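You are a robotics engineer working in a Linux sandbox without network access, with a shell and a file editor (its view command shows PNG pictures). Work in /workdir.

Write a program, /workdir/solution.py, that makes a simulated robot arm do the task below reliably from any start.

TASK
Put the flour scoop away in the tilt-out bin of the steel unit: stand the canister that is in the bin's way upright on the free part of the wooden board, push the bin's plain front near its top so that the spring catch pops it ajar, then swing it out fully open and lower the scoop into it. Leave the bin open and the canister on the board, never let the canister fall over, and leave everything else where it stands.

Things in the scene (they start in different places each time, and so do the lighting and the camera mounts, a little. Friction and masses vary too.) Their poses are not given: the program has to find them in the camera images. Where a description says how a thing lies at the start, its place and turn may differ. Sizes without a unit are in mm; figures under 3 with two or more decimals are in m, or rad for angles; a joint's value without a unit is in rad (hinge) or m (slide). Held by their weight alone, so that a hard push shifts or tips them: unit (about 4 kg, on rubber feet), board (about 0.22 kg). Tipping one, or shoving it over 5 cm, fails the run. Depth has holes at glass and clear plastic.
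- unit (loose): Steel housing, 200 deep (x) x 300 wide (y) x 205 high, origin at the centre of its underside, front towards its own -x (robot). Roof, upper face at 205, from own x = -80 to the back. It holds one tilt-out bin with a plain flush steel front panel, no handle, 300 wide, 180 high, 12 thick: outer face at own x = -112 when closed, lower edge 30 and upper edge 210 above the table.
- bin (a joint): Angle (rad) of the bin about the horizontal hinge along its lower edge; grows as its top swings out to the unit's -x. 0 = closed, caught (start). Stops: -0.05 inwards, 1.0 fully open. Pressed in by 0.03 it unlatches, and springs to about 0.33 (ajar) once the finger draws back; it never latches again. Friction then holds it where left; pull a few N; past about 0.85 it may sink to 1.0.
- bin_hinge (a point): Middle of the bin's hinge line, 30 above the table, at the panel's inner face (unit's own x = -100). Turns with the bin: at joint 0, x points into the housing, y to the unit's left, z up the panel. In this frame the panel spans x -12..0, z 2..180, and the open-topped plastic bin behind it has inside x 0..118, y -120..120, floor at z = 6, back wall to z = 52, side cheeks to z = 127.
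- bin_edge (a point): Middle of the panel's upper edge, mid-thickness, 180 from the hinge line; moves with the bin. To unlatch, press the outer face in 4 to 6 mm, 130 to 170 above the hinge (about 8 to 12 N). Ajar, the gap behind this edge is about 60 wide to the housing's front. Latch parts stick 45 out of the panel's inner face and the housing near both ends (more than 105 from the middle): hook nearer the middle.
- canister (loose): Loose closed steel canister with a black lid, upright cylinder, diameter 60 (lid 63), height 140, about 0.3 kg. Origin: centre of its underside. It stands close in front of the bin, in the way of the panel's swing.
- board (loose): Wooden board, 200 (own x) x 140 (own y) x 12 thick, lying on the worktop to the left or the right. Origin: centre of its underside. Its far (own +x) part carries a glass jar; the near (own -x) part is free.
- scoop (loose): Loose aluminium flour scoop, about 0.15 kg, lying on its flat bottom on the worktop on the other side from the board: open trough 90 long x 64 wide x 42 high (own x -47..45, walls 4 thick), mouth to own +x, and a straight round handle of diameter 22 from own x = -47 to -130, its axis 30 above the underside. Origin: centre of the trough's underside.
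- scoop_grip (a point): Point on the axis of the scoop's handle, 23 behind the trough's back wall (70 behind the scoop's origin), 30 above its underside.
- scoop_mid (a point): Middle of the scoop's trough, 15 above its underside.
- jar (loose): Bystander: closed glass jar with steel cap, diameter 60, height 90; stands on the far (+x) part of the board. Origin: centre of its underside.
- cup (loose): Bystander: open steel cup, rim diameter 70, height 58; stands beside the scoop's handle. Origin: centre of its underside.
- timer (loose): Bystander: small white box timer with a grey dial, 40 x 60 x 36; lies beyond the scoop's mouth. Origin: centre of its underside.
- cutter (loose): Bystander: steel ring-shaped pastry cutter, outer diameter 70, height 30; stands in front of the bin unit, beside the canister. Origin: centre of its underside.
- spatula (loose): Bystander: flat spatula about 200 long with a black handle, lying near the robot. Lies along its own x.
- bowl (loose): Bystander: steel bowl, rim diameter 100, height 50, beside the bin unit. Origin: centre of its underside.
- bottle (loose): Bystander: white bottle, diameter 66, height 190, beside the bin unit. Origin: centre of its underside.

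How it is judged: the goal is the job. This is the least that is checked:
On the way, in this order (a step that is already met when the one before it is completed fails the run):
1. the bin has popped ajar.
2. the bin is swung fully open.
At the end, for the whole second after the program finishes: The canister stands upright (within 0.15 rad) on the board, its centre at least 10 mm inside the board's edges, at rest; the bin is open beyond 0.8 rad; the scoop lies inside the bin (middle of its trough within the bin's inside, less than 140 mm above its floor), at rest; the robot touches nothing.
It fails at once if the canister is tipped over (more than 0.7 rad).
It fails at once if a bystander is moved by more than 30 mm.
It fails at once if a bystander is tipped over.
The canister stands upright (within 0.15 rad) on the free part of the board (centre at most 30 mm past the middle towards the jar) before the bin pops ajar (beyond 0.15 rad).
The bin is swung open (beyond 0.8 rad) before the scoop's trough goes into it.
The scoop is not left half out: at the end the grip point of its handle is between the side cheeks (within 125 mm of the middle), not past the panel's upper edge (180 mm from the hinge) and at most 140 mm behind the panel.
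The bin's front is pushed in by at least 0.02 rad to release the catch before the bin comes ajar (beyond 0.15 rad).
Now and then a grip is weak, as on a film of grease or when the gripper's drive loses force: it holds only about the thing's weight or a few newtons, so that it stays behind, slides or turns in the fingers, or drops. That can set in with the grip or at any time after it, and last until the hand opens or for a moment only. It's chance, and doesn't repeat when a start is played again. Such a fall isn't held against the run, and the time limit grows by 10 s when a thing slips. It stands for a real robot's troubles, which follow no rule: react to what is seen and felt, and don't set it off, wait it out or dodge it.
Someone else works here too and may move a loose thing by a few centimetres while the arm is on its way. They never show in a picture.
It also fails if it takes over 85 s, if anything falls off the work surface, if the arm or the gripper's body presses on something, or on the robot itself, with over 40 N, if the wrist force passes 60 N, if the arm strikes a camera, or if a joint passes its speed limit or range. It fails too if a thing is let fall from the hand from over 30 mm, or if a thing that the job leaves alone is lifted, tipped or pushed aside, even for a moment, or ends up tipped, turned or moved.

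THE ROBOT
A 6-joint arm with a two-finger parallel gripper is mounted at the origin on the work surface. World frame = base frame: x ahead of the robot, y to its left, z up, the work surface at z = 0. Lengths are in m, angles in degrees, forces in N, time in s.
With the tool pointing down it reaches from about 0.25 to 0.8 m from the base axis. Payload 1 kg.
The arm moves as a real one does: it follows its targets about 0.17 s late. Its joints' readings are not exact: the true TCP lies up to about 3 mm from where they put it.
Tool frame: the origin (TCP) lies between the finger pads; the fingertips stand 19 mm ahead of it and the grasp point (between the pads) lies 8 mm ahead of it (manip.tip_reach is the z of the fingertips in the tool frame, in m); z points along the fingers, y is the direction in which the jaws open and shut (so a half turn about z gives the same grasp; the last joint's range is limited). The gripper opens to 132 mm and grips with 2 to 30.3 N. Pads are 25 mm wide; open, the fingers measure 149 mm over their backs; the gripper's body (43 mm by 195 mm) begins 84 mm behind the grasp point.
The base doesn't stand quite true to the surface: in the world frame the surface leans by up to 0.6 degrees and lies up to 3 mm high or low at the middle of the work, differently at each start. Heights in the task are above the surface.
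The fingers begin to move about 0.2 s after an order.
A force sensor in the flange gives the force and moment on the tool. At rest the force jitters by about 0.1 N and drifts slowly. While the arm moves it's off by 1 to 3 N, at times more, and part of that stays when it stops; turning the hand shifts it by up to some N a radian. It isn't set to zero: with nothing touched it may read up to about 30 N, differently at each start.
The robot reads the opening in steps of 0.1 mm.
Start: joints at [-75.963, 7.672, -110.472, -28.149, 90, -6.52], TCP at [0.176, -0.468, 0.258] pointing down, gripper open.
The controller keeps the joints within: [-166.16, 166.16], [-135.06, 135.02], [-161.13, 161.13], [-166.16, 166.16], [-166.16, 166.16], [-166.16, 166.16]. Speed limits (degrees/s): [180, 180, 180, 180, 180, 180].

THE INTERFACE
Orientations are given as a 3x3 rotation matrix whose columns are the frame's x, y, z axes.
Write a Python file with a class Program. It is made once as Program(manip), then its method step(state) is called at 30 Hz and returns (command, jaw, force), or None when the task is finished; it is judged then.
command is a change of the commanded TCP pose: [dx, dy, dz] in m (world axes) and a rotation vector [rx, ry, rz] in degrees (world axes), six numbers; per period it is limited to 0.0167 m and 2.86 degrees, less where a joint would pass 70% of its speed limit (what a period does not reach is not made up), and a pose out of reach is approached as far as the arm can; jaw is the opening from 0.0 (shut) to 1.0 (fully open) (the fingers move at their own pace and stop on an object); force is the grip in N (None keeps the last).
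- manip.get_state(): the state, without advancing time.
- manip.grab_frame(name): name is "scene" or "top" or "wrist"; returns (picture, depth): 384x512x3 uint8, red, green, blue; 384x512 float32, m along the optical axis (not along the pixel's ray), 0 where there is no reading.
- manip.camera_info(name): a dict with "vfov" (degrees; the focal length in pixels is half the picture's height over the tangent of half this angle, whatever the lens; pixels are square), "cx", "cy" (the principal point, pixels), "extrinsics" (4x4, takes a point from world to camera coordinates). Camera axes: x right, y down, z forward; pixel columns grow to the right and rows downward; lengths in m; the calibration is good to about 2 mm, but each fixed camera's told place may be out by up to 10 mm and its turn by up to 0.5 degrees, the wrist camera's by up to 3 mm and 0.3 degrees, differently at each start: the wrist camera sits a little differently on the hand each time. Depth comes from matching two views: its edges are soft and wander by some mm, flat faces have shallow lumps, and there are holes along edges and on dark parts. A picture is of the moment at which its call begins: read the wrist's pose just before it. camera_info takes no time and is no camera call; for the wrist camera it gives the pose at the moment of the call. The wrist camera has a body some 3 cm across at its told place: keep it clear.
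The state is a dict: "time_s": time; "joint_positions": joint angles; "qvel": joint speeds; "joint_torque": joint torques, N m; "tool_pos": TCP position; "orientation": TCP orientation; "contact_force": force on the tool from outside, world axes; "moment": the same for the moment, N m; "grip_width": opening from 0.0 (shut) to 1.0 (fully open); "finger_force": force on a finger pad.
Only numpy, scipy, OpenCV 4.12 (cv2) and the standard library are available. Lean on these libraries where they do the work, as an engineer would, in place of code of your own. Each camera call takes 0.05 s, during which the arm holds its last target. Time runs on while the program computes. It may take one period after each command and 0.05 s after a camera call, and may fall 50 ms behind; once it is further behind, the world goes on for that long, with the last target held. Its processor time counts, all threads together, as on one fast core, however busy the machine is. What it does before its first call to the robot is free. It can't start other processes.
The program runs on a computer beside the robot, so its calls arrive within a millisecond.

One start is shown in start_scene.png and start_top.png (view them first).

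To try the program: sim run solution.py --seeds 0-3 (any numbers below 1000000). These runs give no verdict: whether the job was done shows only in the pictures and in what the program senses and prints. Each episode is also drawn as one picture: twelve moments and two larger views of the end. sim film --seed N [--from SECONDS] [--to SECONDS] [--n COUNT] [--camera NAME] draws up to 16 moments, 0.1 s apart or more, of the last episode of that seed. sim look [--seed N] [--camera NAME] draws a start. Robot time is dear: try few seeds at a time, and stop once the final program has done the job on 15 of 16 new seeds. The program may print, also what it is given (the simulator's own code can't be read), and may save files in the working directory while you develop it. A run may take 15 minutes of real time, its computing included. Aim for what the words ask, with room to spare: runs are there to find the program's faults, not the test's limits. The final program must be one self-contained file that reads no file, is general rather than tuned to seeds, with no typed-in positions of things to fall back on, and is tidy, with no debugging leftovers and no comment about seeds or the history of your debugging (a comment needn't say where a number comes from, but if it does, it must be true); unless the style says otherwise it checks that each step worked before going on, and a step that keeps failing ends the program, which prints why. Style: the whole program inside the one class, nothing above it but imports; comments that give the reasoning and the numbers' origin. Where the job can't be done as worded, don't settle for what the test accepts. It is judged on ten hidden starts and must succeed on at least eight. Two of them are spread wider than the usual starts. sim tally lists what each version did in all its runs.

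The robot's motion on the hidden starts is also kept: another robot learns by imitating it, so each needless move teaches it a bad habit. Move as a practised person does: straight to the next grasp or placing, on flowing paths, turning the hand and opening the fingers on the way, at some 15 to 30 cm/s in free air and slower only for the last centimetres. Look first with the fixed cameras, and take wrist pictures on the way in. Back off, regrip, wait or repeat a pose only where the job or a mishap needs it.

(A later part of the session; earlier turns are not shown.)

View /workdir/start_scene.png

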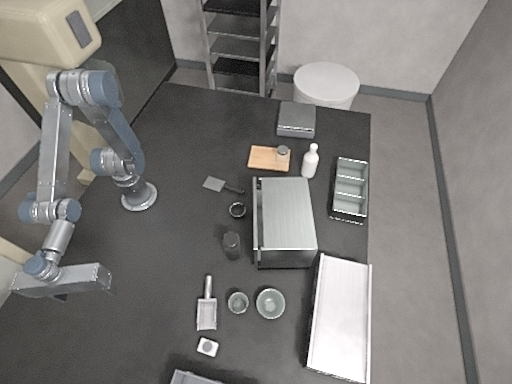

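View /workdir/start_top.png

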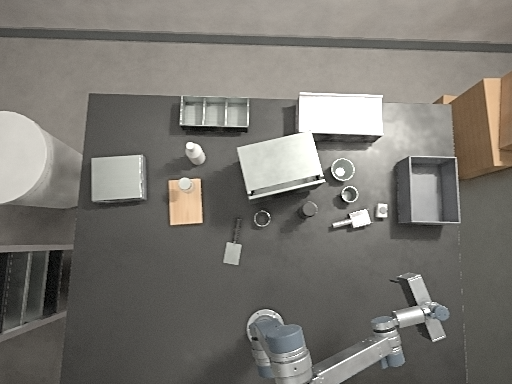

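```bash
cd /workdir; cat > solution.py <<'E'
import cv2
import numpy as np
from scipy.optimize import least_squares
from scipy.spatial.transform import Rotation


class Program:
    """Clears the canister away, pops and opens the tilt-out bin, and lays the scoop in it.

    The top camera gives the layout and a map of obstacles; the wrist camera corrects each
    target on the way in, as the top camera may be 2 cm out and things may be moved. The job
    is a generator that yields once per control period. Lengths are in m, angles in rad.

    A hand pose is (x, y, z, yaw, roll, lean): yaw is the heading of the wrist camera's side,
    roll turns about that heading, and a positive lean points the fingers towards it.
    A thing's spot is (x, y, yaw, z of its underside).
    """

    # The arm's links, fitted to its joint and TCP readings.
    SHOULDER, UPPER_ARM, FOREARM, WRIST, SIDE_STEP, TOOL = 0.25078, 0.36287, 0.33133, 0.15616, 0.05676, 0.1966
    DOWN = np.diag([1.0, -1.0, -1.0])
    UP = np.array([0.0, 0.0, 1.0])
    FULL_JAW = 0.132
    GRIP = 30.0                # N; all that is gripped is metal
    CRUISE = 0.27              # m/s in free air
    ACCEL = 0.8                # m/s2
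    TURN_ARM = 0.21            # m of path that a radian of turn counts as: 74 degrees/s at cruise
    LEAN = np.radians(15)      # keeps the wrist camera and the fingers' shanks off the panel
    TRIES = 4

    # The obstacle map covers the arm's reach ahead of the base, in layers up to the unit's top.
    MAP_CORNER, MAP_CELL, MAP_SHAPE = np.array([0.15, -0.8]), 0.005, (160, 320)
    LAYERS = np.arange(0.02, 0.2201, 0.01)

    # Boxes (centre, half size) of the scoop's trough in its own frame: floor, back, sides.
    TROUGH = np.array([[[0.0, 0.0, 0.002], [0.045, 0.032, 0.002]],
                       [[-0.045, 0.0, 0.021], [0.002, 0.032, 0.021]],
                       [[0.0, 0.030, 0.018], [0.045, 0.002, 0.018]],
                       [[0.0, -0.030, 0.018], [0.045, 0.002, 0.018]]])
    # Far enough up the handle for leaning fingertips to miss the trough's back wall.
    SCOOP_GRIP = np.array([-0.073, 0.0, 0.030])

    def __init__(self, manip):
        cv2.setNumThreads(1)
        self.manip = manip
        self.state = None
        self.pose = self.sent = None       # the pose wanted, and the one commanded so far
        self.opening, self.force = self.FULL_JAW, self.GRIP
        self.forces = []
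        self.last_look = -1.0
        self.unit = self.board = self.canister = self.scoop = None
        self.bin_angle = 0.0
        self.clutter = self.field = None
        self.job = self.run()

    def step(self, state):
        self.state = state
        self.forces.append(state["contact_force"])
        if self.pose is None:
            self.pose = self.pose_of(state["tool_pos"], state["orientation"])
            self.sent = self.pose.copy()
        try:
            next(self.job)
        except StopIteration:
            return None
        except RuntimeError as reason:
            print(f"Stopped: {reason}")
            return None
        return self.command(), self.opening / self.FULL_JAW, self.force

    def run(self):
        self.survey()
        yield from self.move_canister()
        yield from self.open_bin()
        yield from self.stow_scoop()
        self.say("done")

    def say(self, text):
        print(f"{self.now():5.1f} s: {text}")

    def now(self):
        return self.manip.get_state()["time_s"]

    # ------------------------------------------------------------------ geometry

    @staticmethod
    def about(axis, angle):
        return Rotation.from_euler(axis, angle).as_matrix()

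    @staticmethod
    def lattice(*axes):
        return np.stack(np.meshgrid(*axes, indexing="ij"), -1).reshape(-1, len(axes)).astype(float)

    @staticmethod
    def local(points, frame):
        return (points - frame[0]) @ frame[1]

    @staticmethod
    def world(points, frame):
        return np.asarray(points) @ frame[1].T + frame[0]

    def frame(self, spot):
        """(origin, axes) of a thing standing at a spot."""
        return spot[[0, 1, 3]], self.about("z", spot[2])

    def bin_frame(self, angle):
        unit = self.frame(self.unit)
        return self.world([-0.100, 0.0, 0.030], unit), unit[1] @ self.about("y", -angle)

    def axes(self, poses):
        return Rotation.from_euler("ZXY", poses[..., 3:] * [1, 1, -1]).as_matrix() @ self.DOWN

    def pose_of(self, position, axes):
        """Hand pose(s), with the yaw wound to lie within a half turn of the arm's own heading,
        so that interpolating between poses never runs the last joint through its stop."""
        angles = Rotation.from_matrix(axes @ self.DOWN).as_euler("ZXY") * [1, 1, -1]
        poses = np.concatenate([position, angles], -1)
        joints = self.arm(np.atleast_2d(poses))[0].reshape(poses.shape)
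        poses[..., 3] += 2 * np.pi * np.round((joints[..., 0] - joints[..., 5] - poses[..., 3]) / (2 * np.pi))
        return poses

    def hand_at(self, point, tool_point, yaw, lean):
        """The hand pose that puts a point of the tool on a point of the world."""
        axes = self.axes(np.array([0, 0, 0, yaw, 0, lean]))
        return self.pose_of(point - axes @ tool_point, axes)

    def arm(self, poses):
        """Inverse kinematics, elbow up: the joint angles, and points along forearm and wrist."""
        axes = self.axes(poses)
        z = axes[:, :, 2]
        centre = poses[:, :3] - self.TOOL * z
        q1 = np.arctan2(centre[:, 1], centre[:, 0]) - np.arcsin(self.SIDE_STEP / np.hypot(*centre[:, :2].T))
        out = np.c_[np.cos(q1), np.sin(q1), 0 * q1]
        side = np.c_[-np.sin(q1), np.cos(q1), 0 * q1]
        link = np.cross(z, side)
        link /= np.linalg.norm(link, axis=1, keepdims=True)
        knuckle = centre - self.WRIST * link
        r, h = (knuckle * out).sum(1), knuckle[:, 2] - self.SHOULDER
        a, b = self.UPPER_ARM, self.FOREARM
        bend = np.arccos(np.clip((r * r + h * h - a * a - b * b) / (2 * a * b), -1, 1))
        q2 = np.arctan2(r, h) - np.arctan2(b * np.sin(bend), a + b * np.cos(bend))
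        q4 = np.arctan2((link * out).sum(1), link[:, 2]) - q2 - bend
        q5 = np.pi - np.arccos((z * side).sum(1))
        q6 = -np.arctan2((axes[:, :, 1] * link).sum(1), (axes[:, :, 0] * link).sum(1))
        elbow = a * np.sin(q2)[:, None] * out + (self.SHOULDER + a * np.cos(q2))[:, None] * self.UP
        housing = knuckle - 0.03 * side
        links = np.stack([centre + 0.04 * z, centre, (centre + knuckle) / 2, housing, (3 * housing + elbow) / 4], 1)
        return np.c_[q1, q2, -bend, q4, q5, q6], links

    # ------------------------------------------------------------------ seeing

    def unproject(self, info, depth, stride=1):
        focal = depth.shape[0] / 2 / np.tan(np.radians(info["vfov"]) / 2)
        u = (np.arange(0, depth.shape[1], stride, dtype=np.float32) - info["cx"]) / focal
        v = (np.arange(0, depth.shape[0], stride, dtype=np.float32) - info["cy"]) / focal
        d = depth[::stride, ::stride]
        to_world = np.linalg.inv(info["extrinsics"])
        return np.dstack([d * u, d * v[:, None], d]) @ to_world[:3, :3].T + to_world[:3, 3]

    def look_top(self):
        """Points, with z the height above the worktop, and their colours; the arm is left out."""
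        info = self.manip.camera_info("top")
        shots = [self.manip.grab_frame("top") for _ in range(2)]    # two, to thin the noise
        depths = np.array([depth for _, depth in shots])
        count = (depths > 0).sum(0)
        points = self.unproject(info, depths.sum(0) / np.maximum(count, 1))
        arm = cv2.dilate(((points[..., 2] > 0.245) & (count > 0)).astype(np.uint8), np.ones((7, 7)))
        cell = (points[..., :2] - self.MAP_CORNER) / self.MAP_CELL
        keep = (count > 0) & (arm == 0) & (points[..., 2] > -0.04) & ((cell > 0) & (cell < self.MAP_SHAPE)).all(-1)
        points, colours = points[keep], shots[0][0][keep].astype(float)
        sample = points[::9]
        design, plane = np.c_[sample[:, :2], np.ones(len(sample))], np.array([0, 0, np.median(sample[:, 2])])
        for band in (0.02, 0.01, 0.006):
            flat = np.abs(sample[:, 2] - design @ plane) < band
            plane = np.linalg.lstsq(design[flat], sample[flat, 2], rcond=None)[0]
        points[:, 2] -= points[:, :2] @ plane[:2] + plane[2]
        return points, colours

    def look_wrist(self):
        """World points and their colours, without the fingers, and the tool's frame at that moment."""
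        state, info = self.manip.get_state(), self.manip.camera_info("wrist")
        picture, depth = self.manip.grab_frame("wrist")
        self.last_look = state["time_s"]
        tool = state["tool_pos"], state["orientation"]
        points, depth = self.unproject(info, depth, 2), depth[::2, ::2]
        x, y, z = np.moveaxis(self.local(points, tool), -1, 0)
        beyond_pad = np.abs(y) - state["grip_width"] * self.FULL_JAW / 2
        finger = (np.abs(x) < 0.017) & (beyond_pad > -0.002) & (beyond_pad < 0.014) & (z < 0.02)
        hand = (finger | (z < -0.066) & (np.abs(x) < 0.03)) & (depth > 0)
        # Soft depth edges smear between near and far things: drop the steepest pixels.
        box = np.ones((3, 3))
        jump = cv2.dilate(depth, box) - cv2.erode(np.where(depth > 0, depth, 9).astype(np.float32), box)
        keep = (depth > 0) & (jump < 0.04) & (cv2.dilate(hand.astype(np.uint8), box, iterations=3) == 0)
        return points[keep], picture[::2, ::2][keep].astype(float), tool

    def match(self, points, votes, shape, size, guess, reach, turns, cell):
        """Slides and turns an outline over a plan view of the points.

        Each point votes +1 (part of the thing), -1 (not) or 0; shape(x, y) is positive on the
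        thing and negative around it, within the half extents `size`. Unseen places count for
        nothing, so part of the thing may be hidden. Returns (x, y, yaw), the share of the
        outline that was seen, and how well that share agrees (-1..1).
        """
        nx, ny = np.ceil(np.array(size) / cell).astype(int)
        kernel = shape(*np.meshgrid(np.arange(-nx, nx + 1) * cell, np.arange(-ny, ny + 1) * cell)).astype(np.float32)
        slide = int(reach / cell)
        half = int(np.hypot(nx + slide, ny + slide)) + 1
        n = 2 * half + 1
        index = np.rint((points[:, :2] - guess[:2]) / cell).astype(int) + half
        inside = ((index >= 0) & (index < n)).all(1)
        index = index[inside] @ [1, n]
        total, count = (cv2.GaussianBlur(np.bincount(index, w, n * n).reshape(n, n).astype(np.float32), (3, 3), 0.6)
                        for w in (votes[inside], np.abs(votes[inside])))
        plan = total / np.maximum(count, 0.15)
        # Where an edge is out of sight the score is flat: a slight pull keeps the guess there.
        steps = np.arange(-slide, slide + 1) / slide
        pull = 0.004 * np.abs(kernel).sum() * np.hypot(*np.meshgrid(steps, steps))
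        best = None
        for turn in turns:
            axes = self.about("z", guess[2] + turn)[:2, :2]
            warp = np.c_[axes, half - axes @ [nx + slide, ny + slide]]
            view = cv2.warpAffine(plan, warp, (2 * (nx + slide) + 1, 2 * (ny + slide) + 1),
                                  flags=cv2.INTER_LINEAR | cv2.WARP_INVERSE_MAP)
            _, score, _, (i, j) = cv2.minMaxLoc(cv2.matchTemplate(view, kernel, cv2.TM_CCORR) - pull)
            if best is None or score > best[0]:
                spot = np.r_[guess[:2] + axes @ [i - slide, j - slide] * cell, guess[2] + turn]
                best = score, spot, view[j:j + 2 * ny + 1, i:i + 2 * nx + 1] * kernel
        _, spot, fit = best
        seen = np.abs(fit[kernel > 0]).sum() / kernel[kernel > 0].sum()
        return spot, seen, fit.sum() / max(np.abs(fit).sum(), 1e-6)

    def level(self, points, spot, where, nominal, band=0.012):
        """Adds z to a matched (x, y, yaw), from a face of the thing that is `nominal` above its underside."""
        x, y, z = self.local(points, self.frame(np.r_[spot, 0])).T
        z = z[where(x, y) & (np.abs(z - nominal) < band)]
        return np.r_[spot, np.median(z) - nominal] if len(z) > 8 else None

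    def find_unit(self, points, guess, reach, turns, cell):
        """The closed unit, by its roof and the panel's upper edge with the slit between them."""
        def shape(x, y):
            across = np.abs(y) < 0.150
            panel = across & (x > -0.112) & (x < -0.100)
            roof = across & (x > -0.080) & (x < 0.100)
            slit = (np.abs(y) < 0.100) & (x > -0.098) & (x < -0.082)
            return 3.0 * panel + 0.5 * roof - slit - (~across | (x < -0.112) | (x > 0.100))
        z = points[:, 2]
        spot, seen, agree = self.match(points, 1.0 * (z > 0.19) - (z < 0.17), shape, (0.135, 0.175), guess, reach, turns, cell)
        if seen < 0.15 or agree < 0.7:
            return None
        return self.level(points, spot, lambda x, y: (np.abs(x + 0.106) < 0.004) & (np.abs(y) < 0.14), 0.210, 0.02)

    def find_canister(self, points, guess, reach, cell, stands_on=0.0):
        """The upright canister, by its lid."""
        def shape(x, y):
            r = np.hypot(x, y)
            return 1.0 * (r < 0.030) - ((r > 0.030) & (r < 0.044))
        height = 0.140 + stands_on
        votes = np.where(np.abs(points[:, 2] - height) < 0.015, 1.0, -1.0)
        spot, seen, agree = self.match(points, votes, shape, (0.044, 0.044), guess, reach, [0], cell)
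        if seen < 0.6 or agree < 0.6:
            return None
        return self.level(points, spot, lambda x, y: np.hypot(x, y) < 0.02, 0.140, 0.03)

    def find_board(self, points, colours, guess, reach, turns, cell):
        """The board, by its colour: all else on the worktop is grey."""
        def shape(x, y):
            return np.where((np.abs(x) < 0.100) & (np.abs(y) < 0.070), 1.0, -1.0)
        wood = colours[:, 0] - colours[:, 2] > 0.07 * colours.sum(1) + 5
        votes = np.where(wood, 1.0, -1.0) * (points[:, 2] < 0.03)
        spot, seen, agree = self.match(points, votes, shape, (0.120, 0.090), guess, reach, turns, cell)
        if seen < 0.3 or agree < 0.75:
            return None
        return self.level(points[wood], spot, lambda x, y: (np.abs(x) < 0.09) & (np.abs(y) < 0.06), 0.012, 0.015)

    def find_scoop(self, points, guess, reach, turns, cell):
        """The scoop, by its handle and the walls of its trough."""
        def shape(x, y):
            y = np.abs(y)
            handle = (x > -0.130) & (x < -0.047) & (y < 0.011)
            trough = (x > -0.049) & (x < 0.048) & (y < 0.034)
            hollow = (x > -0.040) & (y < 0.024)
            near = (x < -0.047) & (y < 0.027) | (x > -0.062) & (y < 0.046)
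            return np.select([handle, trough & hollow, trough, near], [1.5, -0.3, 0.7, -0.7]) * (x < 0.058)
        z = points[:, 2]
        votes = np.where(z < 0.075, np.clip((z - 0.013) / 0.008, -1, 1), -1.0)
        spot, seen, agree = self.match(points, votes, shape, (0.142, 0.046), guess, reach, turns, cell)
        if seen < 0.5 or agree < 0.6:
            return None
        return self.level(points, spot, lambda x, y: (np.abs(x + 0.085) < 0.03) & (np.abs(y) < 0.004), 0.040, 0.03)

    def measure_bin(self, points):
        """The bin's angle, from the part of the panel near its upper edge; None if out of sight."""
        x, y, z = self.local(points, self.bin_frame(0.0)).T
        angle, radius = np.arctan2(-x, z), np.hypot(x, z)
        angle = angle[(np.abs(y) < 0.09) & (radius > 0.165) & (radius < 0.186) & (angle > -0.04) & (angle < 1.15)]
        if len(angle) < 150:
            return None
        # The least angle in the cluster is the inner face's.
        return np.percentile(angle[np.abs(angle - np.median(angle)) < 0.1], 15)

    def scoop_distance(self, points):
        """Distance of points, given in the scoop's frame, from its surface."""
        out = np.abs(points[..., None, :] - self.TROUGH[:, 0]) - self.TROUGH[:, 1]
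        trough = np.linalg.norm(np.maximum(out, 0), axis=-1).min(-1)
        radial = np.hypot(points[..., 1], points[..., 2] - 0.030) - 0.011
        return np.minimum(trough, np.hypot(radial, np.maximum(np.abs(points[..., 0] + 0.0885) - 0.0415, 0)))

    def survey(self):
        """Finds everything from above, coarsely over the whole worktop and then finely."""
        points, colours = self.look_top()
        middle = np.r_[self.MAP_CORNER + np.array(self.MAP_SHAPE) * self.MAP_CELL / 2, 0]
        fine = np.radians(np.arange(-6, 7))

        def need(spot, name):
            if spot is None:
                raise RuntimeError(f"the {name} is not to be seen")
            return spot

        def outline(chosen):
            """Centre and direction of the longer side of the largest patch of chosen points."""
            cells = ((points[chosen, :2] - self.MAP_CORNER) / self.MAP_CELL).astype(int)
            mask = np.zeros(self.MAP_SHAPE, np.uint8)
            mask[tuple(cells.T)] = 1
            labels = cv2.connectedComponents(cv2.dilate(mask, np.ones((2, 2))))[1][tuple(cells.T)]
            patch = points[chosen][labels == np.bincount(labels, minlength=1).argmax(), :2]
            centre, (a, b), angle = cv2.minAreaRect(patch.astype(np.float32))
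            return np.array([*centre, np.radians(angle if a > b else angle + 90)])

        guess = outline(points[:, 2] > 0.19)
        guess[2] = guess[2] % np.pi - np.pi / 2                   # the front faces the robot
        self.unit = need(self.find_unit(points, guess, 0.05, 1.5 * fine, 0.004), "unit")
        before_panel = np.r_[self.world([-0.2, 0, 0], self.frame(self.unit))[:2], 0]
        self.canister = need(self.find_canister(points, before_panel, 0.17, 0.004), "canister")
        guess = outline((colours[:, 0] - colours[:, 2] > 0.07 * colours.sum(1) + 5) & (points[:, 2] < 0.03))
        self.board = need(self.find_board(points, colours, guess, 0.04, 2 * fine, 0.004), "board")
        x, y, z = self.local(points, self.frame(self.board)).T
        jar = x[(np.abs(x) < 0.1) & (np.abs(y) < 0.07) & (np.abs(z - 0.102) < 0.015)]
        if len(jar) and np.median(jar) < 0:                       # own +x is the jar's end
            self.board[2] += np.pi
        self.scoop = need(self.search_scoop(points, middle, 0.6), "scoop")

        # What is left is clutter. Thin rims read low from this far, so low things get 15 mm more.
        in_unit, in_scoop = (self.local(points, self.frame(spot)) for spot in (self.unit, self.scoop))
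        known = ((np.abs(in_unit[:, :2]) < [0.13, 0.17]).all(1)
                 | (np.hypot(*(points[:, :2] - self.canister[:2]).T) < 0.05)
                 | (self.scoop_distance(np.c_[in_scoop[:, :2], np.full(len(points), 0.03)]) < 0.012)
                 | (np.abs(in_scoop[:, :2]) < [0.055, 0.035]).all(1))
        self.clutter = points[~known & (points[:, 2] > 0.016)]
        self.clutter[:, 2] += np.where(self.clutter[:, 2] < 0.06, 0.015, 0.005)
        for spot in (self.unit, self.canister, self.board, self.scoop):
            spot[3] = 0.0
        self.top_marks = np.array([self.unit[:2], self.canister[:2]])
        self.top_error = np.zeros(2)

    def search_scoop(self, points, centre, reach):
        """The scoop at any heading within reach of a centre, or None."""
        spot = self.find_scoop(points, centre, reach, np.radians(np.arange(0, 360, 10)), 0.006)
        return spot if spot is None else self.find_scoop(points, spot, 0.02, np.radians(np.arange(-10, 11, 2)), 0.003)

    def align_top_camera(self):
        """Shifts what only the top camera has seen by its error, as the wrist camera shows it.
        If the unit and the canister disagree, the one that seems further out has been moved."""
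        errors = np.array([self.unit[:2], self.canister[:2]]) - self.top_marks
        agree = np.linalg.norm(errors[0] - errors[1]) < 0.01
        self.top_error = errors.mean(0) if agree else min(errors, key=np.linalg.norm)
        for thing in (self.clutter, self.board, self.scoop):
            thing[..., :2] += self.top_error

    # ------------------------------------------------------------------ planning

    def map_obstacles(self, with_canister):
        """For each layer of height, the plan distance to whatever reaches up to it."""
        step = 0.0035
        across = np.arange(-0.15, 0.1501, step)
        parts = [self.clutter,
                 self.world(self.lattice(np.arange(-0.08, 0.1, step), across, [0.205]), self.frame(self.unit)),
                 self.world(self.lattice([-0.1, -0.095, -0.09, -0.085], across[np.abs(across) > 0.105], [0.205]),
                            self.frame(self.unit))]
        panel = self.lattice([-0.012, -0.008, -0.004, 0], across, np.arange(0, 0.1801, step))
        latches = self.lattice(np.arange(0, 0.046, step), across[np.abs(across) > 0.105], [0.15, 0.16, 0.17, 0.18])
        cheeks = self.lattice(np.arange(0, 0.119, step), [-0.122, 0.122], np.arange(0, 0.128, step))
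        parts.append(self.world(np.vstack([panel, latches, cheeks]), self.bin_frame(self.bin_angle)))
        if with_canister:
            lid = self.lattice(np.arange(-0.032, 0.033, step), np.arange(-0.032, 0.033, step), [0.140])
            parts.append(self.world(lid[np.hypot(lid[:, 0], lid[:, 1]) < 0.032], self.frame(self.canister)))
        points = np.vstack(parts)
        heights = np.zeros(self.MAP_SHAPE)
        np.maximum.at(heights, self.map_cells(points), points[:, 2])
        self.field = self.MAP_CELL * np.dstack([
            cv2.distanceTransform((heights < layer - 0.006).astype(np.uint8), cv2.DIST_L2, 5) for layer in self.LAYERS])

    def map_cells(self, points):
        cells = np.clip((points[..., :2] - self.MAP_CORNER) / self.MAP_CELL, 0, np.array(self.MAP_SHAPE) - 1).astype(int)
        return cells[..., 0], cells[..., 1]

    def distance(self, points):
        above = np.maximum(points[..., 2:] - self.LAYERS, 0).astype(np.float32)
        return np.sqrt((np.minimum(self.field[self.map_cells(points)], 1) ** 2 + above ** 2).min(-1))

    def clearance(self, poses, opening, load=None):
        """Least gap, for each pose, between the obstacles and hand, wrist, forearm and load
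        (points in the tool frame); negative where the arm cannot take the pose with ease."""
        back = opening / 2 + 0.0085
        hand = np.vstack([self.lattice([-0.0125, 0.0125], [-back, back], [0.019, -0.01, -0.04]),
                          self.lattice([-0.022, 0.022], np.linspace(-0.098, 0.098, 9), [-0.072]),
                          self.lattice([-0.022, 0.022], [-0.098, 0.098], [-0.1, -0.13])])
        parts = np.vstack([[0.077, 0.002, -0.137], hand] + ([] if load is None else [load]))    # the camera first
        points = poses[:, None, :3] + parts @ self.axes(poses).transpose(0, 2, 1)
        gaps = self.distance(points)
        gaps[:, 0] -= 0.02
        joints, links = self.arm(poses)
        link_gaps = np.minimum(self.distance(links), links[..., 2]) - [0.04, 0.045, 0.04, 0.07, 0.06]
        q = np.degrees(joints)
        easy = ((q[:, 2] < -20) & (q[:, 2] > -152) & (np.abs(q[:, 3]) < 125) & (np.abs(q[:, 4] - 90) < 50)
                & (np.abs(q[:, 5]) < 161) & (points[:, :len(hand) + 1, 2].min(1) > 0.005))
        return np.where(easy, np.minimum(gaps.min(1), link_gaps.min(1)), -1.0)

    @staticmethod
    def rounded(corners, rounds=4):
        """Chaikin's corner cutting; the ends and their directions are kept."""
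        path = np.array(corners)
        for _ in range(rounds):
            cut = np.stack([0.75 * path[:-1] + 0.25 * path[1:], 0.25 * path[:-1] + 0.75 * path[1:]], 1)
            path = np.vstack([path[0], cut.reshape(-1, 6), path[-1]])
        return path

    def resampled(self, path, spacing):
        along = np.r_[0, np.cumsum(np.linalg.norm(np.diff(path, axis=0) * np.repeat([1, self.TURN_ARM], 3), axis=1))]
        even = np.linspace(0, along[-1], max(int(along[-1] / spacing), 2) + 1)
        return np.column_stack([np.interp(even, along, column) for column in path.T]), even

    def route(self, goal, leave, arrive, opening, load=None):
        """A flowing path that starts along `leave` and ends coming from `arrive` (offsets from its
        ends, straight over their nearer halves), arched up or back no more than is needed."""
        start = self.pose
        first, last = start + np.r_[leave, 0, 0, 0], goal + np.r_[arrive, 0, 0, 0]
        back = -self.frame(self.unit)[1][:, 0]
        detours = sorted(self.lattice([0, 0.03, 0.06, 0.1, 0.15, 0.2], [0, 0.04, 0.09]), key=lambda d: d[0] + 0.8 * d[1])
        best = None
        for rise, retreat in detours:
            arch = np.r_[rise * self.UP + retreat * back, 0, 0, 0]
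            lift = np.r_[0.5 * rise * self.UP, 0, 0, 0]
            path = self.rounded([start, first, first + lift + 0.02 * (last - first), 0.7 * first + 0.3 * last + arch,
                                 0.3 * first + 0.7 * last + arch, last + lift, last, goal] if rise else
                                [start, first, 0.7 * first + 0.3 * last + arch, 0.3 * first + 0.7 * last + arch, last, goal])
            poses, along = self.resampled(path, 0.02)
            gaps = self.clearance(poses, opening, load)
            # 25 mm of room on the way; near the ends, no less than the ends themselves have.
            wanted = np.minimum(0.025, np.minimum(gaps[0] + 0.12 * along, gaps[-1] + 0.12 * along[::-1]) - 0.007)
            spare = (gaps - wanted).min()
            if best is None or spare > best[0]:
                best = spare, path
            if spare >= 0:
                break
        if best[0] < -0.02:
            raise RuntimeError("there is no free path")
        return best[1]

    def choose(self, poses, costs, arrive, opening, load=None, room=0.025):
        """Index and price of the cheapest pose, with a charge for lack of room at it or on the way in."""
        gaps = np.min([self.clearance(poses + share * np.pad(np.broadcast_to(arrive, (len(poses), 3)), ((0, 0), (0, 3))),
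                                      opening, load) for share in (0, 0.7)], 0)
        prices = costs + 200 * np.maximum(room - gaps, 0) + 10 * (gaps < 0.004)
        return prices.argmin(), prices.min()

    # ------------------------------------------------------------------ moving

    def command(self):
        """The step towards the wanted pose, kept inside the controller's limits (16.7 mm, 2.86 degrees,
        4.2 degrees a joint), because what the controller cuts off would be lost."""
        poses = np.array([self.sent, self.pose])
        joints, (old, new) = self.arm(poses)[0], self.axes(poses)
        excess = max(1.0, np.linalg.norm(self.pose[:3] - self.sent[:3]) / 0.016,
                     np.degrees(Rotation.from_matrix(new @ old.T).magnitude()) / 2.75,
                     np.degrees(np.abs(joints[1] - joints[0]).max()) / 3.8)
        change = (self.pose - self.sent) / excess
        self.sent = self.sent + change
        return np.r_[change[:3], Rotation.from_matrix(self.axes(self.sent) @ old.T).as_rotvec(degrees=True)]

    def wait(self, seconds):
        end = self.now() + seconds
        while self.now() < end:
            yield

    def push(self, baseline=None):
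        """Force on the tool beyond a baseline; by default the reading of about half a second ago,
        since the sensor's zero wanders."""
        if baseline is None:
            baseline = np.median(self.forces[-24:-8] or self.forces, 0)
        return np.mean(self.forces[-2:], 0) - baseline

    def halt(self):
        """Takes back the part of the motion that the lagging arm has not yet made."""
        self.pose = self.pose.copy()
        self.pose[:3] = self.manip.get_state()["tool_pos"]

    def follow(self, path, watch=None, speed=CRUISE, creep=(0.02, 0.06), entry=0.0):
        """Runs along a path, slowing for bends and to creep[1] m/s for the last creep[0] m.

        watch(left) is called each period with the length left. It may return a string, which ends
        the move and is returned, or set self.shift, a correction that is blended in; the hand does
        not go into the last `entry` m until it is lined up. An unexpected knock returns "blocked".
        """
        path, along = self.resampled(path, 0.002)
        ds, left = along[1], along[-1] - along
        bend = np.r_[0, np.linalg.norm(np.diff(path[:, :3], 2, axis=0), axis=1) / ds ** 2, 0]
        bend = np.convolve(np.pad(bend, 4), np.ones(9) / 9, "valid")
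        top = np.minimum(speed, np.sqrt(1.3 * self.ACCEL / np.maximum(bend, 1e-3)))
        top[left <= creep[0]] = np.minimum(top[left <= creep[0]], creep[1])
        top[[0, -1]] = 0.01
        ramp = 2 * self.ACCEL * along
        squared = np.minimum(np.minimum.accumulate(top ** 2 - ramp) + ramp,
                             np.minimum.accumulate((top ** 2 + ramp)[::-1])[::-1] - ramp)
        times = np.r_[0, np.cumsum(2 * ds / (np.sqrt(squared[1:]) + np.sqrt(squared[:-1])))]
        self.shift, shifted, drift = np.zeros(6), np.zeros(6), np.zeros(6)
        clock, before, pace = 0.0, self.now() - 1 / 30, 1.0
        while True:
            remaining = np.interp(clock, times, left)
            outcome = watch(remaining) if watch else None
            if not outcome and np.linalg.norm(self.push()) > 18:
                self.halt()
                outcome = "blocked"
            if outcome:
                return outcome
            # Time lost to a picture is made up, as far as one period's step allows.
            now = self.now()
            dt, before = min(now - before, 0.06), now
            error = self.shift - shifted
            misfit = np.linalg.norm(error * np.repeat([1, 0.1], 3))
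            drift += 0.45 * (error * min(6.0, 0.15 / max(misfit, 1e-6)) - drift)
            shifted += drift / 30
            lined_up = misfit < 0.006 + 0.6 * max(remaining - entry, 0) or not entry
            pace += 0.35 * (lined_up - pace)
            clock += pace * dt
            self.pose = np.array([np.interp(clock, times, column) for column in path.T]) + shifted
            yield
            if clock >= times[-1] and misfit < 0.001:
                return None

    def due(self, every=0.25):
        return self.now() - self.last_look > every

    def width(self):
        return self.state["grip_width"] * self.FULL_JAW

    def set_jaw(self, opening):
        """Moves the fingers and waits until they have got there or stopped on something."""
        self.opening = opening
        yield from self.wait(0.3)
        for _ in range(45):
            before = self.width()
            yield
            if abs(self.width() - opening) < 0.004 or abs(self.width() - before) < 0.0003:
                return

    def touch_down(self, band):
        """A watch that stops the hand when its load meets a support within the last `band` m."""
        baseline = []

        def watch(left):
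            if left > band:
                return None
            if not baseline:
                baseline.append(np.median(self.forces[-6:], 0))
            if self.push(baseline[0])[2] > 4.0:
                self.halt()
                return "down"
        return watch

    # ------------------------------------------------------------------ the canister

    def track_unit(self, points):
        spot = self.find_unit(points, self.unit, 0.06, np.radians([0, -1, 1, -2.5, 2.5, -5, 5]), 0.003)
        if spot is not None:
            self.unit = spot

    def canister_grasp(self, yaw, lean):
        """The pads (35 mm behind the TCP to 19 ahead) grip the body just under the 22 mm deep lid: close
        to the centre of mass, and with the lid's lip above them. Their middle is on the axis."""
        return self.hand_at(self.world([0, 0, 0.085], self.frame(self.canister)), [0, 0, -0.008], yaw, lean)

    def pick_canister(self, leave):
        opening, arrive = 0.105, 0.15 * self.UP
        self.map_obstacles(with_canister=False)
        options = self.lattice(np.radians([0, -12, 12, -25, 25]), self.LEAN + np.radians([0, 7]))
        poses = np.array([self.canister_grasp(self.unit[2] + turn, lean) for turn, lean in options])
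        goal = poses[self.choose(poses, np.abs(options).sum(1), arrive, opening, room=0.015)[0]]
        path = self.route(goal, leave, arrive, opening)
        self.opening, sightings = opening, []

        def watch(left):
            if 0.03 < left < 0.36 and self.due():
                points, _, _ = self.look_wrist()
                spot = self.find_canister(points, self.canister, 0.08, 0.002, self.canister[3])
                if spot is not None:
                    self.canister = spot
                    sightings.append(spot)
                    self.shift[:3] = self.canister_grasp(goal[3], goal[5])[:3] - goal[:3]
                if left > 0.08:
                    self.track_unit(points)
            if left < 0.1 and not sightings:
                return "not seen"

        outcome = yield from self.follow(path, watch, entry=0.09)
        if outcome:
            return outcome
        yield from self.set_jaw(0.0)
        return None if 0.055 < self.width() < 0.068 else "missed"

    def put_canister(self):
        tool = self.state["tool_pos"], self.state["orientation"]
        foot = self.local(self.frame(self.canister)[0], tool)          # the canister's foot, in the tool frame
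        upright, lean = tool[1][2], self.pose[5]
        rim = self.lattice([-0.03, 0, 0.03], [-0.03, 0, 0.03], [0, 0.06]) * [0.85, 0.85, 1]
        load = foot + rim @ tool[1]
        self.map_obstacles(with_canister=False)

        def goal_for(x, y, yaw):
            return self.hand_at(self.world([x, y, 0.012], self.frame(self.board)), foot, yaw, lean)

        # The middle of the free half if there is room; the hand turns no more than it must.
        options = self.lattice([-0.045, -0.055], [0, -0.02, 0.02], self.pose[3] + np.radians([0, -25, 25, -50, 50, -80, 80]))
        poses = np.array([goal_for(*option) for option in options])
        costs = np.abs(options - options[0]) @ [20, 20, 1]
        x, y, yaw = options[self.choose(poses, costs, 0.07 * self.UP, 0.085)[0]]
        sink = np.array([0, 0, 0.004, 0, 0, 0])                        # aim a little low and stop on touch
        goal = goal_for(x, y, yaw) - sink
        # Carried low, but above the 30 mm cutter.
        path = self.route(goal, 0.055 * self.UP, 0.05 * self.UP, 0.06, load)
        down = self.touch_down(0.012)

        def watch(left):
            nonlocal foot
            if self.width() < 0.045:
                return "dropped"
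            if left > 0.025 and self.due(0.3 if left < 0.3 else 0.6):
                points, colours, tool = self.look_wrist()
                rel = self.local(points, tool) - foot
                height = rel @ upright
                lid = height[(np.linalg.norm(rel - np.outer(height, upright), axis=1) < 0.02) & (height > 0.06)]
                if len(lid) < 100:
                    return "dropped"
                slid = 0.140 - np.median(lid)
                if slid > 0.003:
                    foot = foot - slid * upright
                spot = self.find_board(points, colours, self.board, 0.07, np.radians([0, -3, 3, -7, 7]), 0.004)
                if spot is not None:
                    self.board = spot
                self.shift = goal_for(x, y, yaw) - sink - goal
            return down(left)

        outcome = yield from self.follow(path, watch, creep=(0.012, 0.02), entry=0.025)
        if outcome is None:
            for _ in range(6):                                         # the arm is still catching up
                yield
                if down(0):
                    break
        self.canister = np.insert(self.world(foot, (self.state["tool_pos"], self.state["orientation"])), 2, 0)
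        if outcome in ("dropped", "blocked"):
            return outcome
        yield from self.set_jaw(0.085)
        return None

    def move_canister(self):
        leave, aligned = np.zeros(3), False
        for _ in range(self.TRIES):
            outcome = yield from self.pick_canister(leave)
            if not outcome:
                if not aligned:
                    self.align_top_camera()
                    aligned = True
                outcome = yield from self.put_canister()
            if not outcome:
                self.say("the canister is on the board")
                return
            self.say(f"canister: {outcome}")
            yield from self.refind_canister()
        raise RuntimeError("the canister could not be moved to the board")

    def refind_canister(self):
        """Lets go, rises clear and finds the canister again."""
        yield from self.set_jaw(self.FULL_JAW)
        above = self.pose.copy()
        above[2] = max(above[2] + 0.02, 0.25)
        yield from self.follow(np.array([self.pose, above]))
        points = self.look_wrist()[0]
        for source in ("wrist", "top"):
            if source == "top":
                points = self.look_top()[0] + np.r_[self.top_error, 0]
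            spot = self.find_canister(points, self.canister, 0.25, 0.003, 0.006)
            if spot is not None:
                self.canister = spot
                return
        raise RuntimeError("the canister is not to be seen standing")

    # ------------------------------------------------------------------ the bin

    def finger_on_panel(self, angle, radius, off, side):
        """The shut fingers' leading corner at `radius` up the panel and `off` behind its inner face;
        side is +1 for the corner that pushes and -1 for the one that pulls."""
        point = self.world([off, 0, radius], self.bin_frame(angle))
        return self.hand_at(point, [side * 0.0125, 0, self.manip.tip_reach], self.unit[2], self.LEAN)

    def pop_bin(self, leave, depth):
        """Presses the panel 155 mm above the hinge, `depth` beyond first touch."""
        def goal_now():
            return self.finger_on_panel(0.0, 0.155, -0.012 - 0.006, +1)

        self.map_obstacles(with_canister=True)
        inward, goal, start = self.frame(self.unit)[1][:, 0], goal_now(), self.pose.copy()
        path = self.route(goal, leave, -0.07 * inward + 0.01 * self.UP, 0.04)

        def watch(left):
            if self.state["tool_pos"][2] > start[2] + 0.7 * leave[2] or left < 0.1:
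                self.opening = 0.0
            if 0.03 < left < 0.25 and self.due():
                self.track_unit(self.look_wrist()[0])
                self.shift = goal_now() - goal

        outcome = yield from self.follow(path, watch, creep=(0.008, 0.03), entry=0.02)
        if outcome:
            return outcome
        inward, origin = self.frame(self.unit)[1][:, 0], self.pose[:3].copy()
        baseline, touch = None, None
        for period in range(120):
            if period == 5:
                baseline = np.median(self.forces[-3:], 0)
            load = 0.0 if baseline is None else -self.push(baseline) @ inward
            reached = (self.state["tool_pos"] - origin) @ inward
            if touch is None and load > 2.0:
                touch = reached
            # The unit would tip at about 20 N this high up.
            if load > 14 or touch is not None and reached - touch > depth:
                return None
            sent = (self.pose[:3] - origin) @ inward
            if touch is None and sent > 0.025:
                break
            if touch is None or sent - touch < depth + 0.003:
                self.pose = self.pose + np.r_[inward * 0.012 / 30, 0, 0, 0]
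            yield
        return None if touch is not None else "not felt"

    def hook_over(self):
        """Draws back so that the panel springs out, and rises over its edge."""
        inward = self.frame(self.unit)[1][:, 0]
        over = self.finger_on_panel(0.33, 0.205, 0.018, -1)
        back = self.pose + np.r_[-0.06 * inward, 0, 0, 0]
        high = np.r_[back[:2], over[2] + 0.008, over[3:]]
        return (yield from self.follow(self.rounded([self.pose, back, high, over]), speed=0.16, creep=(0, 1)))

    def pull_bin(self):
        """Dips behind the panel and draws it along its arc to the stop."""
        radius = 0.158
        arc = [self.finger_on_panel(angle, radius, 0.0, -1) for angle in np.linspace(self.bin_angle - 0.05, 1.0, 8)]
        dip = [self.finger_on_panel(self.bin_angle, r, 0.018, -1) for r in (0.19, radius)]
        baseline = np.median(self.forces[-3:], 0)

        def watch(left):
            if np.linalg.norm(self.push(baseline)) > (8 if left < 0.015 else 14):
                self.halt()
                return "stop"

        yield from self.follow(self.rounded([self.pose] + dip + arc), watch, speed=0.13, creep=(0.012, 0.03))

    def open_bin(self):
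        leave, depth = 0.13 * self.UP, 0.005
        for _ in range(self.TRIES):
            outcome = yield from self.pop_bin(leave, depth)
            yield from self.hook_over()
            angle = self.measure_bin(self.look_wrist()[0])
            if angle is not None and angle > 0.15:
                break
            self.say(f"bin: {outcome or 'still caught'}")
            leave, depth = -0.05 * self.frame(self.unit)[1][:, 0], depth + 0.001
        else:
            raise RuntimeError("the bin does not pop ajar")
        self.bin_angle = angle
        self.say(f"the bin is ajar at {angle:.2f} rad")
        for _ in range(self.TRIES):
            yield from self.pull_bin()
            angle = self.measure_bin(self.look_wrist()[0])
            if angle is not None:
                self.bin_angle = angle
            if self.bin_angle > 0.92:
                self.say(f"the bin is open at {angle:.2f} rad")
                self.bin_angle = 1.0
                return
            self.say("bin: not fully open")
            over = self.finger_on_panel(self.bin_angle, 0.205, 0.018, -1)
            yield from self.follow(self.rounded([self.pose, np.r_[self.pose[:2], over[2] + 0.02, over[3:]], over]))
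        raise RuntimeError("the bin does not swing open")

    # ------------------------------------------------------------------ the scoop

    def scoop_grasp(self, flip, roll, lean):
        """The hand across the handle, leaning back over it and rolled about it; flip puts the camera
        on the handle's side. Returns the pose and the scoop's frame in the tool's."""
        scoop = self.frame(self.scoop)
        axes = scoop[1] @ self.about("XYZ", [roll, -lean, np.pi * flip]) @ self.DOWN
        position = self.world(self.SCOOP_GRIP, scoop) - 0.006 * axes[:, 2]
        return self.pose_of(position, axes), (self.local(scoop[0], (position, axes)), axes.T @ scoop[1])

    def scoop_load(self, held):
        return self.world(np.vstack([self.lattice([-0.047, 0, 0.05], [-0.032, 0.032], [0, 0.04]),
                                     [[-0.13, 0, 0.02], [0.05, 0, 0]]]), held)

    def plan_laying(self, held, start):
        """Where the hand lays the held scoop: flat on the open panel, mouth down by the bin's floor. It
        may be skewed or off the middle to suit the arm, or steeper if it has turned in the fingers.
        Returns the pose, its price, the direction it is reached from and the extra steepness."""
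        bin_ = self.bin_frame(self.bin_angle)
        options = self.lattice(np.radians([0, -15, 15, -30, 30, -45, 45]), [0, -0.025, 0.025], np.radians([0, 15, 30, 45]))
        skew, side, steep = options.T
        flat = bin_[1] @ self.about("y", np.pi / 2)
        scoop_axes = flat @ self.about("ZY", np.c_[skew, steep])
        # The mouth's leading corner stops 7 mm short of the floor, which is 6 up the panel.
        mouth = self.world(np.c_[0 * side, side + 0.04 * np.sin(skew), 0.013 + 0.032 * np.abs(np.sin(skew))], bin_)
        axes = scoop_axes @ held[1].T
        poses = self.pose_of(mouth - scoop_axes @ [0.05, 0, 0] - axes @ held[0], axes)
        arrive = 0.10 * (bin_[1] @ [0.75, 0, 0.66])
        tilt = np.arccos(-axes[:, 2, 2])
        costs = np.abs(skew) + 8 * np.abs(side) + 3 * steep + 0.4 * np.abs(poses[:, 3] - start[3]) + 2 * np.maximum(tilt - 0.35, 0)
        index, price = self.choose(poses, costs, arrive, 0.04, room=0.02)
        return poses[index], price, arrive, steep[index]

    def plan_scoop(self, opening):
        """The grasp that has room at both ends of the carry and turns the hand least. A lean near the
        open panel's 33 degree slope lets the hand lay the scoop down standing upright."""
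        options = self.lattice([0, 1], np.radians([0, -12, 12, -24, 24]), np.radians([26, 18, 8]))
        grasps = [self.scoop_grasp(*option) for option in options]
        poses = np.array([pose for pose, _ in grasps])
        costs = 0.4 * np.abs(poses[:, 3] - self.pose[3]) + 2 * np.abs(options[:, 1]) + 2 * (options[0, 2] - options[:, 2])
        arrive = -0.11 * self.axes(poses)[:, :, 2]
        best = (np.inf, 0)
        for _ in range(6):
            index, price = self.choose(poses, costs, arrive, opening, room=0.015)
            if price > best[0]:
                break
            best = min(best, (price + self.plan_laying(grasps[index][1], poses[index])[1], index))
            costs[index] = np.inf
        if best[0] > 10:
            raise RuntimeError("there is no room to grasp the scoop")
        return options[best[1]], poses[best[1]], arrive[best[1]]

    def pick_scoop(self, leave):
        opening = 0.046
        self.map_obstacles(with_canister=True)
        option, goal, arrive = self.plan_scoop(opening)
        path = self.route(goal, leave, arrive, opening)
        sightings, start = [], self.now()

        def watch(left):
            if self.now() > start + 0.4:
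                self.opening = opening
            if 0.025 < left < 0.25 and self.due():
                spot = self.find_scoop(self.look_wrist()[0], self.scoop, 0.06, np.radians([0, -2, 2, -5, 5, -10, 10, -16, 16]), 0.002)
                if spot is not None:
                    self.scoop = spot
                    sightings.append(spot)
                    self.shift = self.scoop_grasp(*option)[0] - goal
            if left < 0.045 and not sightings:
                return "not seen"

        outcome = yield from self.follow(path, watch, entry=0.04)
        if outcome:
            return outcome
        self.held = self.scoop_grasp(*option)[1]
        yield from self.set_jaw(0.0)
        return None if 0.017 < self.width() < 0.028 else "missed"

    def measure_held(self, points, tool):
        """The scoop's frame in the tool's. Between flat pads it can only turn about the jaws' axis
        and slide across it. None if too little of it shows."""
        near = self.local(points, tool)
        chosen = (np.linalg.norm(near, axis=1) < 0.15) & (np.abs(near[:, 1]) < 0.045) & (points[:, 2] > 0.02)
        near = near[chosen][self.distance(points[chosen]) > 0.015]
        if len(near) < 150:
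            return None
        near = near[::len(near) // 150]
        pivot = self.world(self.SCOOP_GRIP, self.held)

        def moved(change):
            turn = self.about("y", change[0])
            return pivot + turn @ (self.held[0] - pivot) + [change[1], 0, change[2]], turn @ self.held[1]

        def misfit(change):
            return np.r_[self.scoop_distance(self.local(near, moved(change))), 0.1 * change[1], 0.1 * change[2]]

        start = min(([turn, 0, 0] for turn in np.radians(np.arange(-100, 101, 10))),
                    key=lambda change: np.minimum(misfit(change), 0.015).sum())
        fit = least_squares(misfit, start, loss="soft_l1", f_scale=0.002, x_scale=[10, 1, 1], max_nfev=8)
        return moved(fit.x) if np.median(fit.fun) < 0.005 else None

    def put_scoop(self):
        leave = 0.08 * self.UP
        for _ in range(self.TRIES):
            goal, _, arrive, steep = self.plan_laying(self.held, self.pose)
            goal[:3] -= 0.004 * self.bin_frame(self.bin_angle)[1][:, 0]    # aim a little low and stop on touch
            path = self.route(goal, leave, arrive, 0.022, self.scoop_load(self.held))
            down = self.touch_down(0.014)

            def watch(left):
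                if self.width() < 0.012:
                    return "dropped"
                if left > 0.03 and self.state["tool_pos"][2] > 0.06 and self.due(0.4):
                    points, _, tool = self.look_wrist()
                    held = self.measure_held(points, tool)
                    if held is not None and np.abs(self.scoop_load(held) - self.scoop_load(self.held)).max() > 0.012:
                        self.held = held
                        return "turned"
                return down(left)

            outcome = yield from self.follow(path, watch, creep=(0.014, 0.025))
            if outcome != "turned":
                break
            self.say("scoop: it has turned in the fingers")
            leave = 0.02 * self.UP
        if outcome not in (None, "down"):
            return outcome
        if outcome is None:
            for _ in range(6):
                yield
                if down(0):
                    break
        yield from self.set_jaw(0.045)
        clear = self.pose + np.r_[-0.09 * self.axes(self.pose)[:, 2], 0, 0, 0]
        yield from self.follow(np.array([self.pose, clear]), creep=(0, 1))
        return None

    def stow_scoop(self):
        outcome = yield from self.pick_scoop(0.08 * self.UP)
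        if not outcome:
            outcome = yield from self.put_scoop()
        if outcome:
            raise RuntimeError(outcome)
E
cat > t1.py <<'E'
from lib import *
import time,sys
from solution import Program
class M:
    tip_reach=.019
    def __init__(s,d): s.d=d;s.k=0
    def get_state(s): return s.d['state']
    def camera_info(s,n): return s.d[n][0]
    def grab_frame(s,n):
        s.k+=1
        return s.d['top2'] if n=='top' and s.k%2==0 else s.d[n][1:]
class P(Program):
    def match(s,*a):
        r=super().match(*a); s.sc.append((round(float(r[1]),2),round(float(r[2]),2))); return r
if __name__=='__main__':
  ims=[]
  for i in range(int(sys.argv[1]),int(sys.argv[2])):
    d=load(i);p=P(M(d));p.sc=[];t=time.process_time()
    try:p.survey()
    except RuntimeError as e: print(e)
    print(i,round(time.process_time()-t,2),p.sc)
    info,im,_=d['top'];im=cv2.resize(im[...,::-1],None,fx=2,fy=2);f=192/np.tan(np.radians(info['vfov'])/2)
    def dr(pts,sp,c):
        if sp is None:return
        X=p.world(pts,p.frame(sp))@info['extrinsics'][:3,:3].T+info['extrinsics'][:3,3]
        cv2.polylines(im,[np.int32(2*(X[:,:2]/X[:,2:]*f+[info['cx'],info['cy']])+1)],False,c,1)
    dr([[-.112,-.15,.21],[-.112,.15,.21],[.1,.15,.205],[.1,-.15,.205]],p.unit,(0,0,255))
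    dr([[.03*np.cos(a),.03*np.sin(a),.14] for a in np.linspace(0,6.3,20)],p.canister,(0,255,0))
    dr([[.1,-.07,.012],[-.1,-.07,.012],[-.1,.07,.012],[.1,.07,.012]],p.board,(255,0,0))
    dr([[.045,-.032,.03],[-.047,-.032,.03],[-.047,0,.03],[-.13,0,.03],[-.047,0,.03],[-.047,.032,.03],[.045,.032,.03]],p.scoop,(0,0,255))
    ims.append(im[200:520,260:800])
  cv2.imwrite('o.png',np.vstack([np.hstack(ims[i:i+4]) for i in range(0,len(ims),4)]))
E
OMP_NUM_THREADS=1 python3 t1.py 0 16
```

View /workdir/o.png

```text
0 0.11 [(0.82, 0.94), (0.81, 0.89), (0.81, 0.9), (0.85, 0.67), (0.86, 0.72)]
1 0.09 [(0.84, 0.95), (0.8, 0.77), (0.84, 0.88), (0.77, 0.78), (0.83, 0.84)]
2 0.09 [(0.86, 0.93), (0.79, 0.77), (0.87, 0.81), (0.74, 0.75), (0.81, 0.81)]
3 0.09 [(0.86, 0.94), (0.85, 0.89), (0.86, 0.88), (0.75, 0.79), (0.78, 0.81)]
4 0.09 [(0.85, 0.95), (0.84, 0.79), (0.82, 0.92), (0.79, 0.74), (0.8, 0.82)]
5 0.09 [(0.83, 0.93), (0.82, 0.81), (0.78, 0.9), (0.77, 0.73), (0.82, 0.78)]
6 0.09 [(0.82, 0.96), (0.77, 0.79), (0.85, 0.89), (0.68, 0.74), (0.83, 0.81)]
7 0.09 [(0.83, 0.96), (0.79, 0.89), (0.85, 0.85), (0.79, 0.71), (0.81, 0.8)]
8 0.09 [(0.85, 0.94), (0.78, 0.84), (0.86, 0.83), (0.7, 0.79), (0.79, 0.82)]
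9 0.09 [(0.86, 0.96), (0.8, 0.86), (0.79, 0.91), (0.75, 0.79), (0.85, 0.8)]
10 0.09 [(0.82, 0.97), (0.83, 0.85), (0.78, 0.83), (0.64, 0.81), (0.76, 0.85)]
11 0.09 [(0.84, 0.93), (0.85, 0.91), (0.81, 0.8), (0.77, 0.74), (0.81, 0.81)]
12 0.09 [(0.79, 0.93), (0.75, 0.67), (0.83, 0.92), (0.71, 0.7), (0.77, 0.75)]
13 0.09 [(0.82, 0.95), (0.8, 0.84), (0.88, 0.85), (0.72, 0.75), (0.81, 0.77)]
14 0.09 [(0.81, 0.95), (0.79, 0.73), (0.78, 0.92), (0.8, 0.64), (0.82, 0.72)]
15 0.08 [(0.83, 0.95), (0.78, 0.8), (0.8, 0.95), (0.82, 0.76), (0.81, 0.81)]
```

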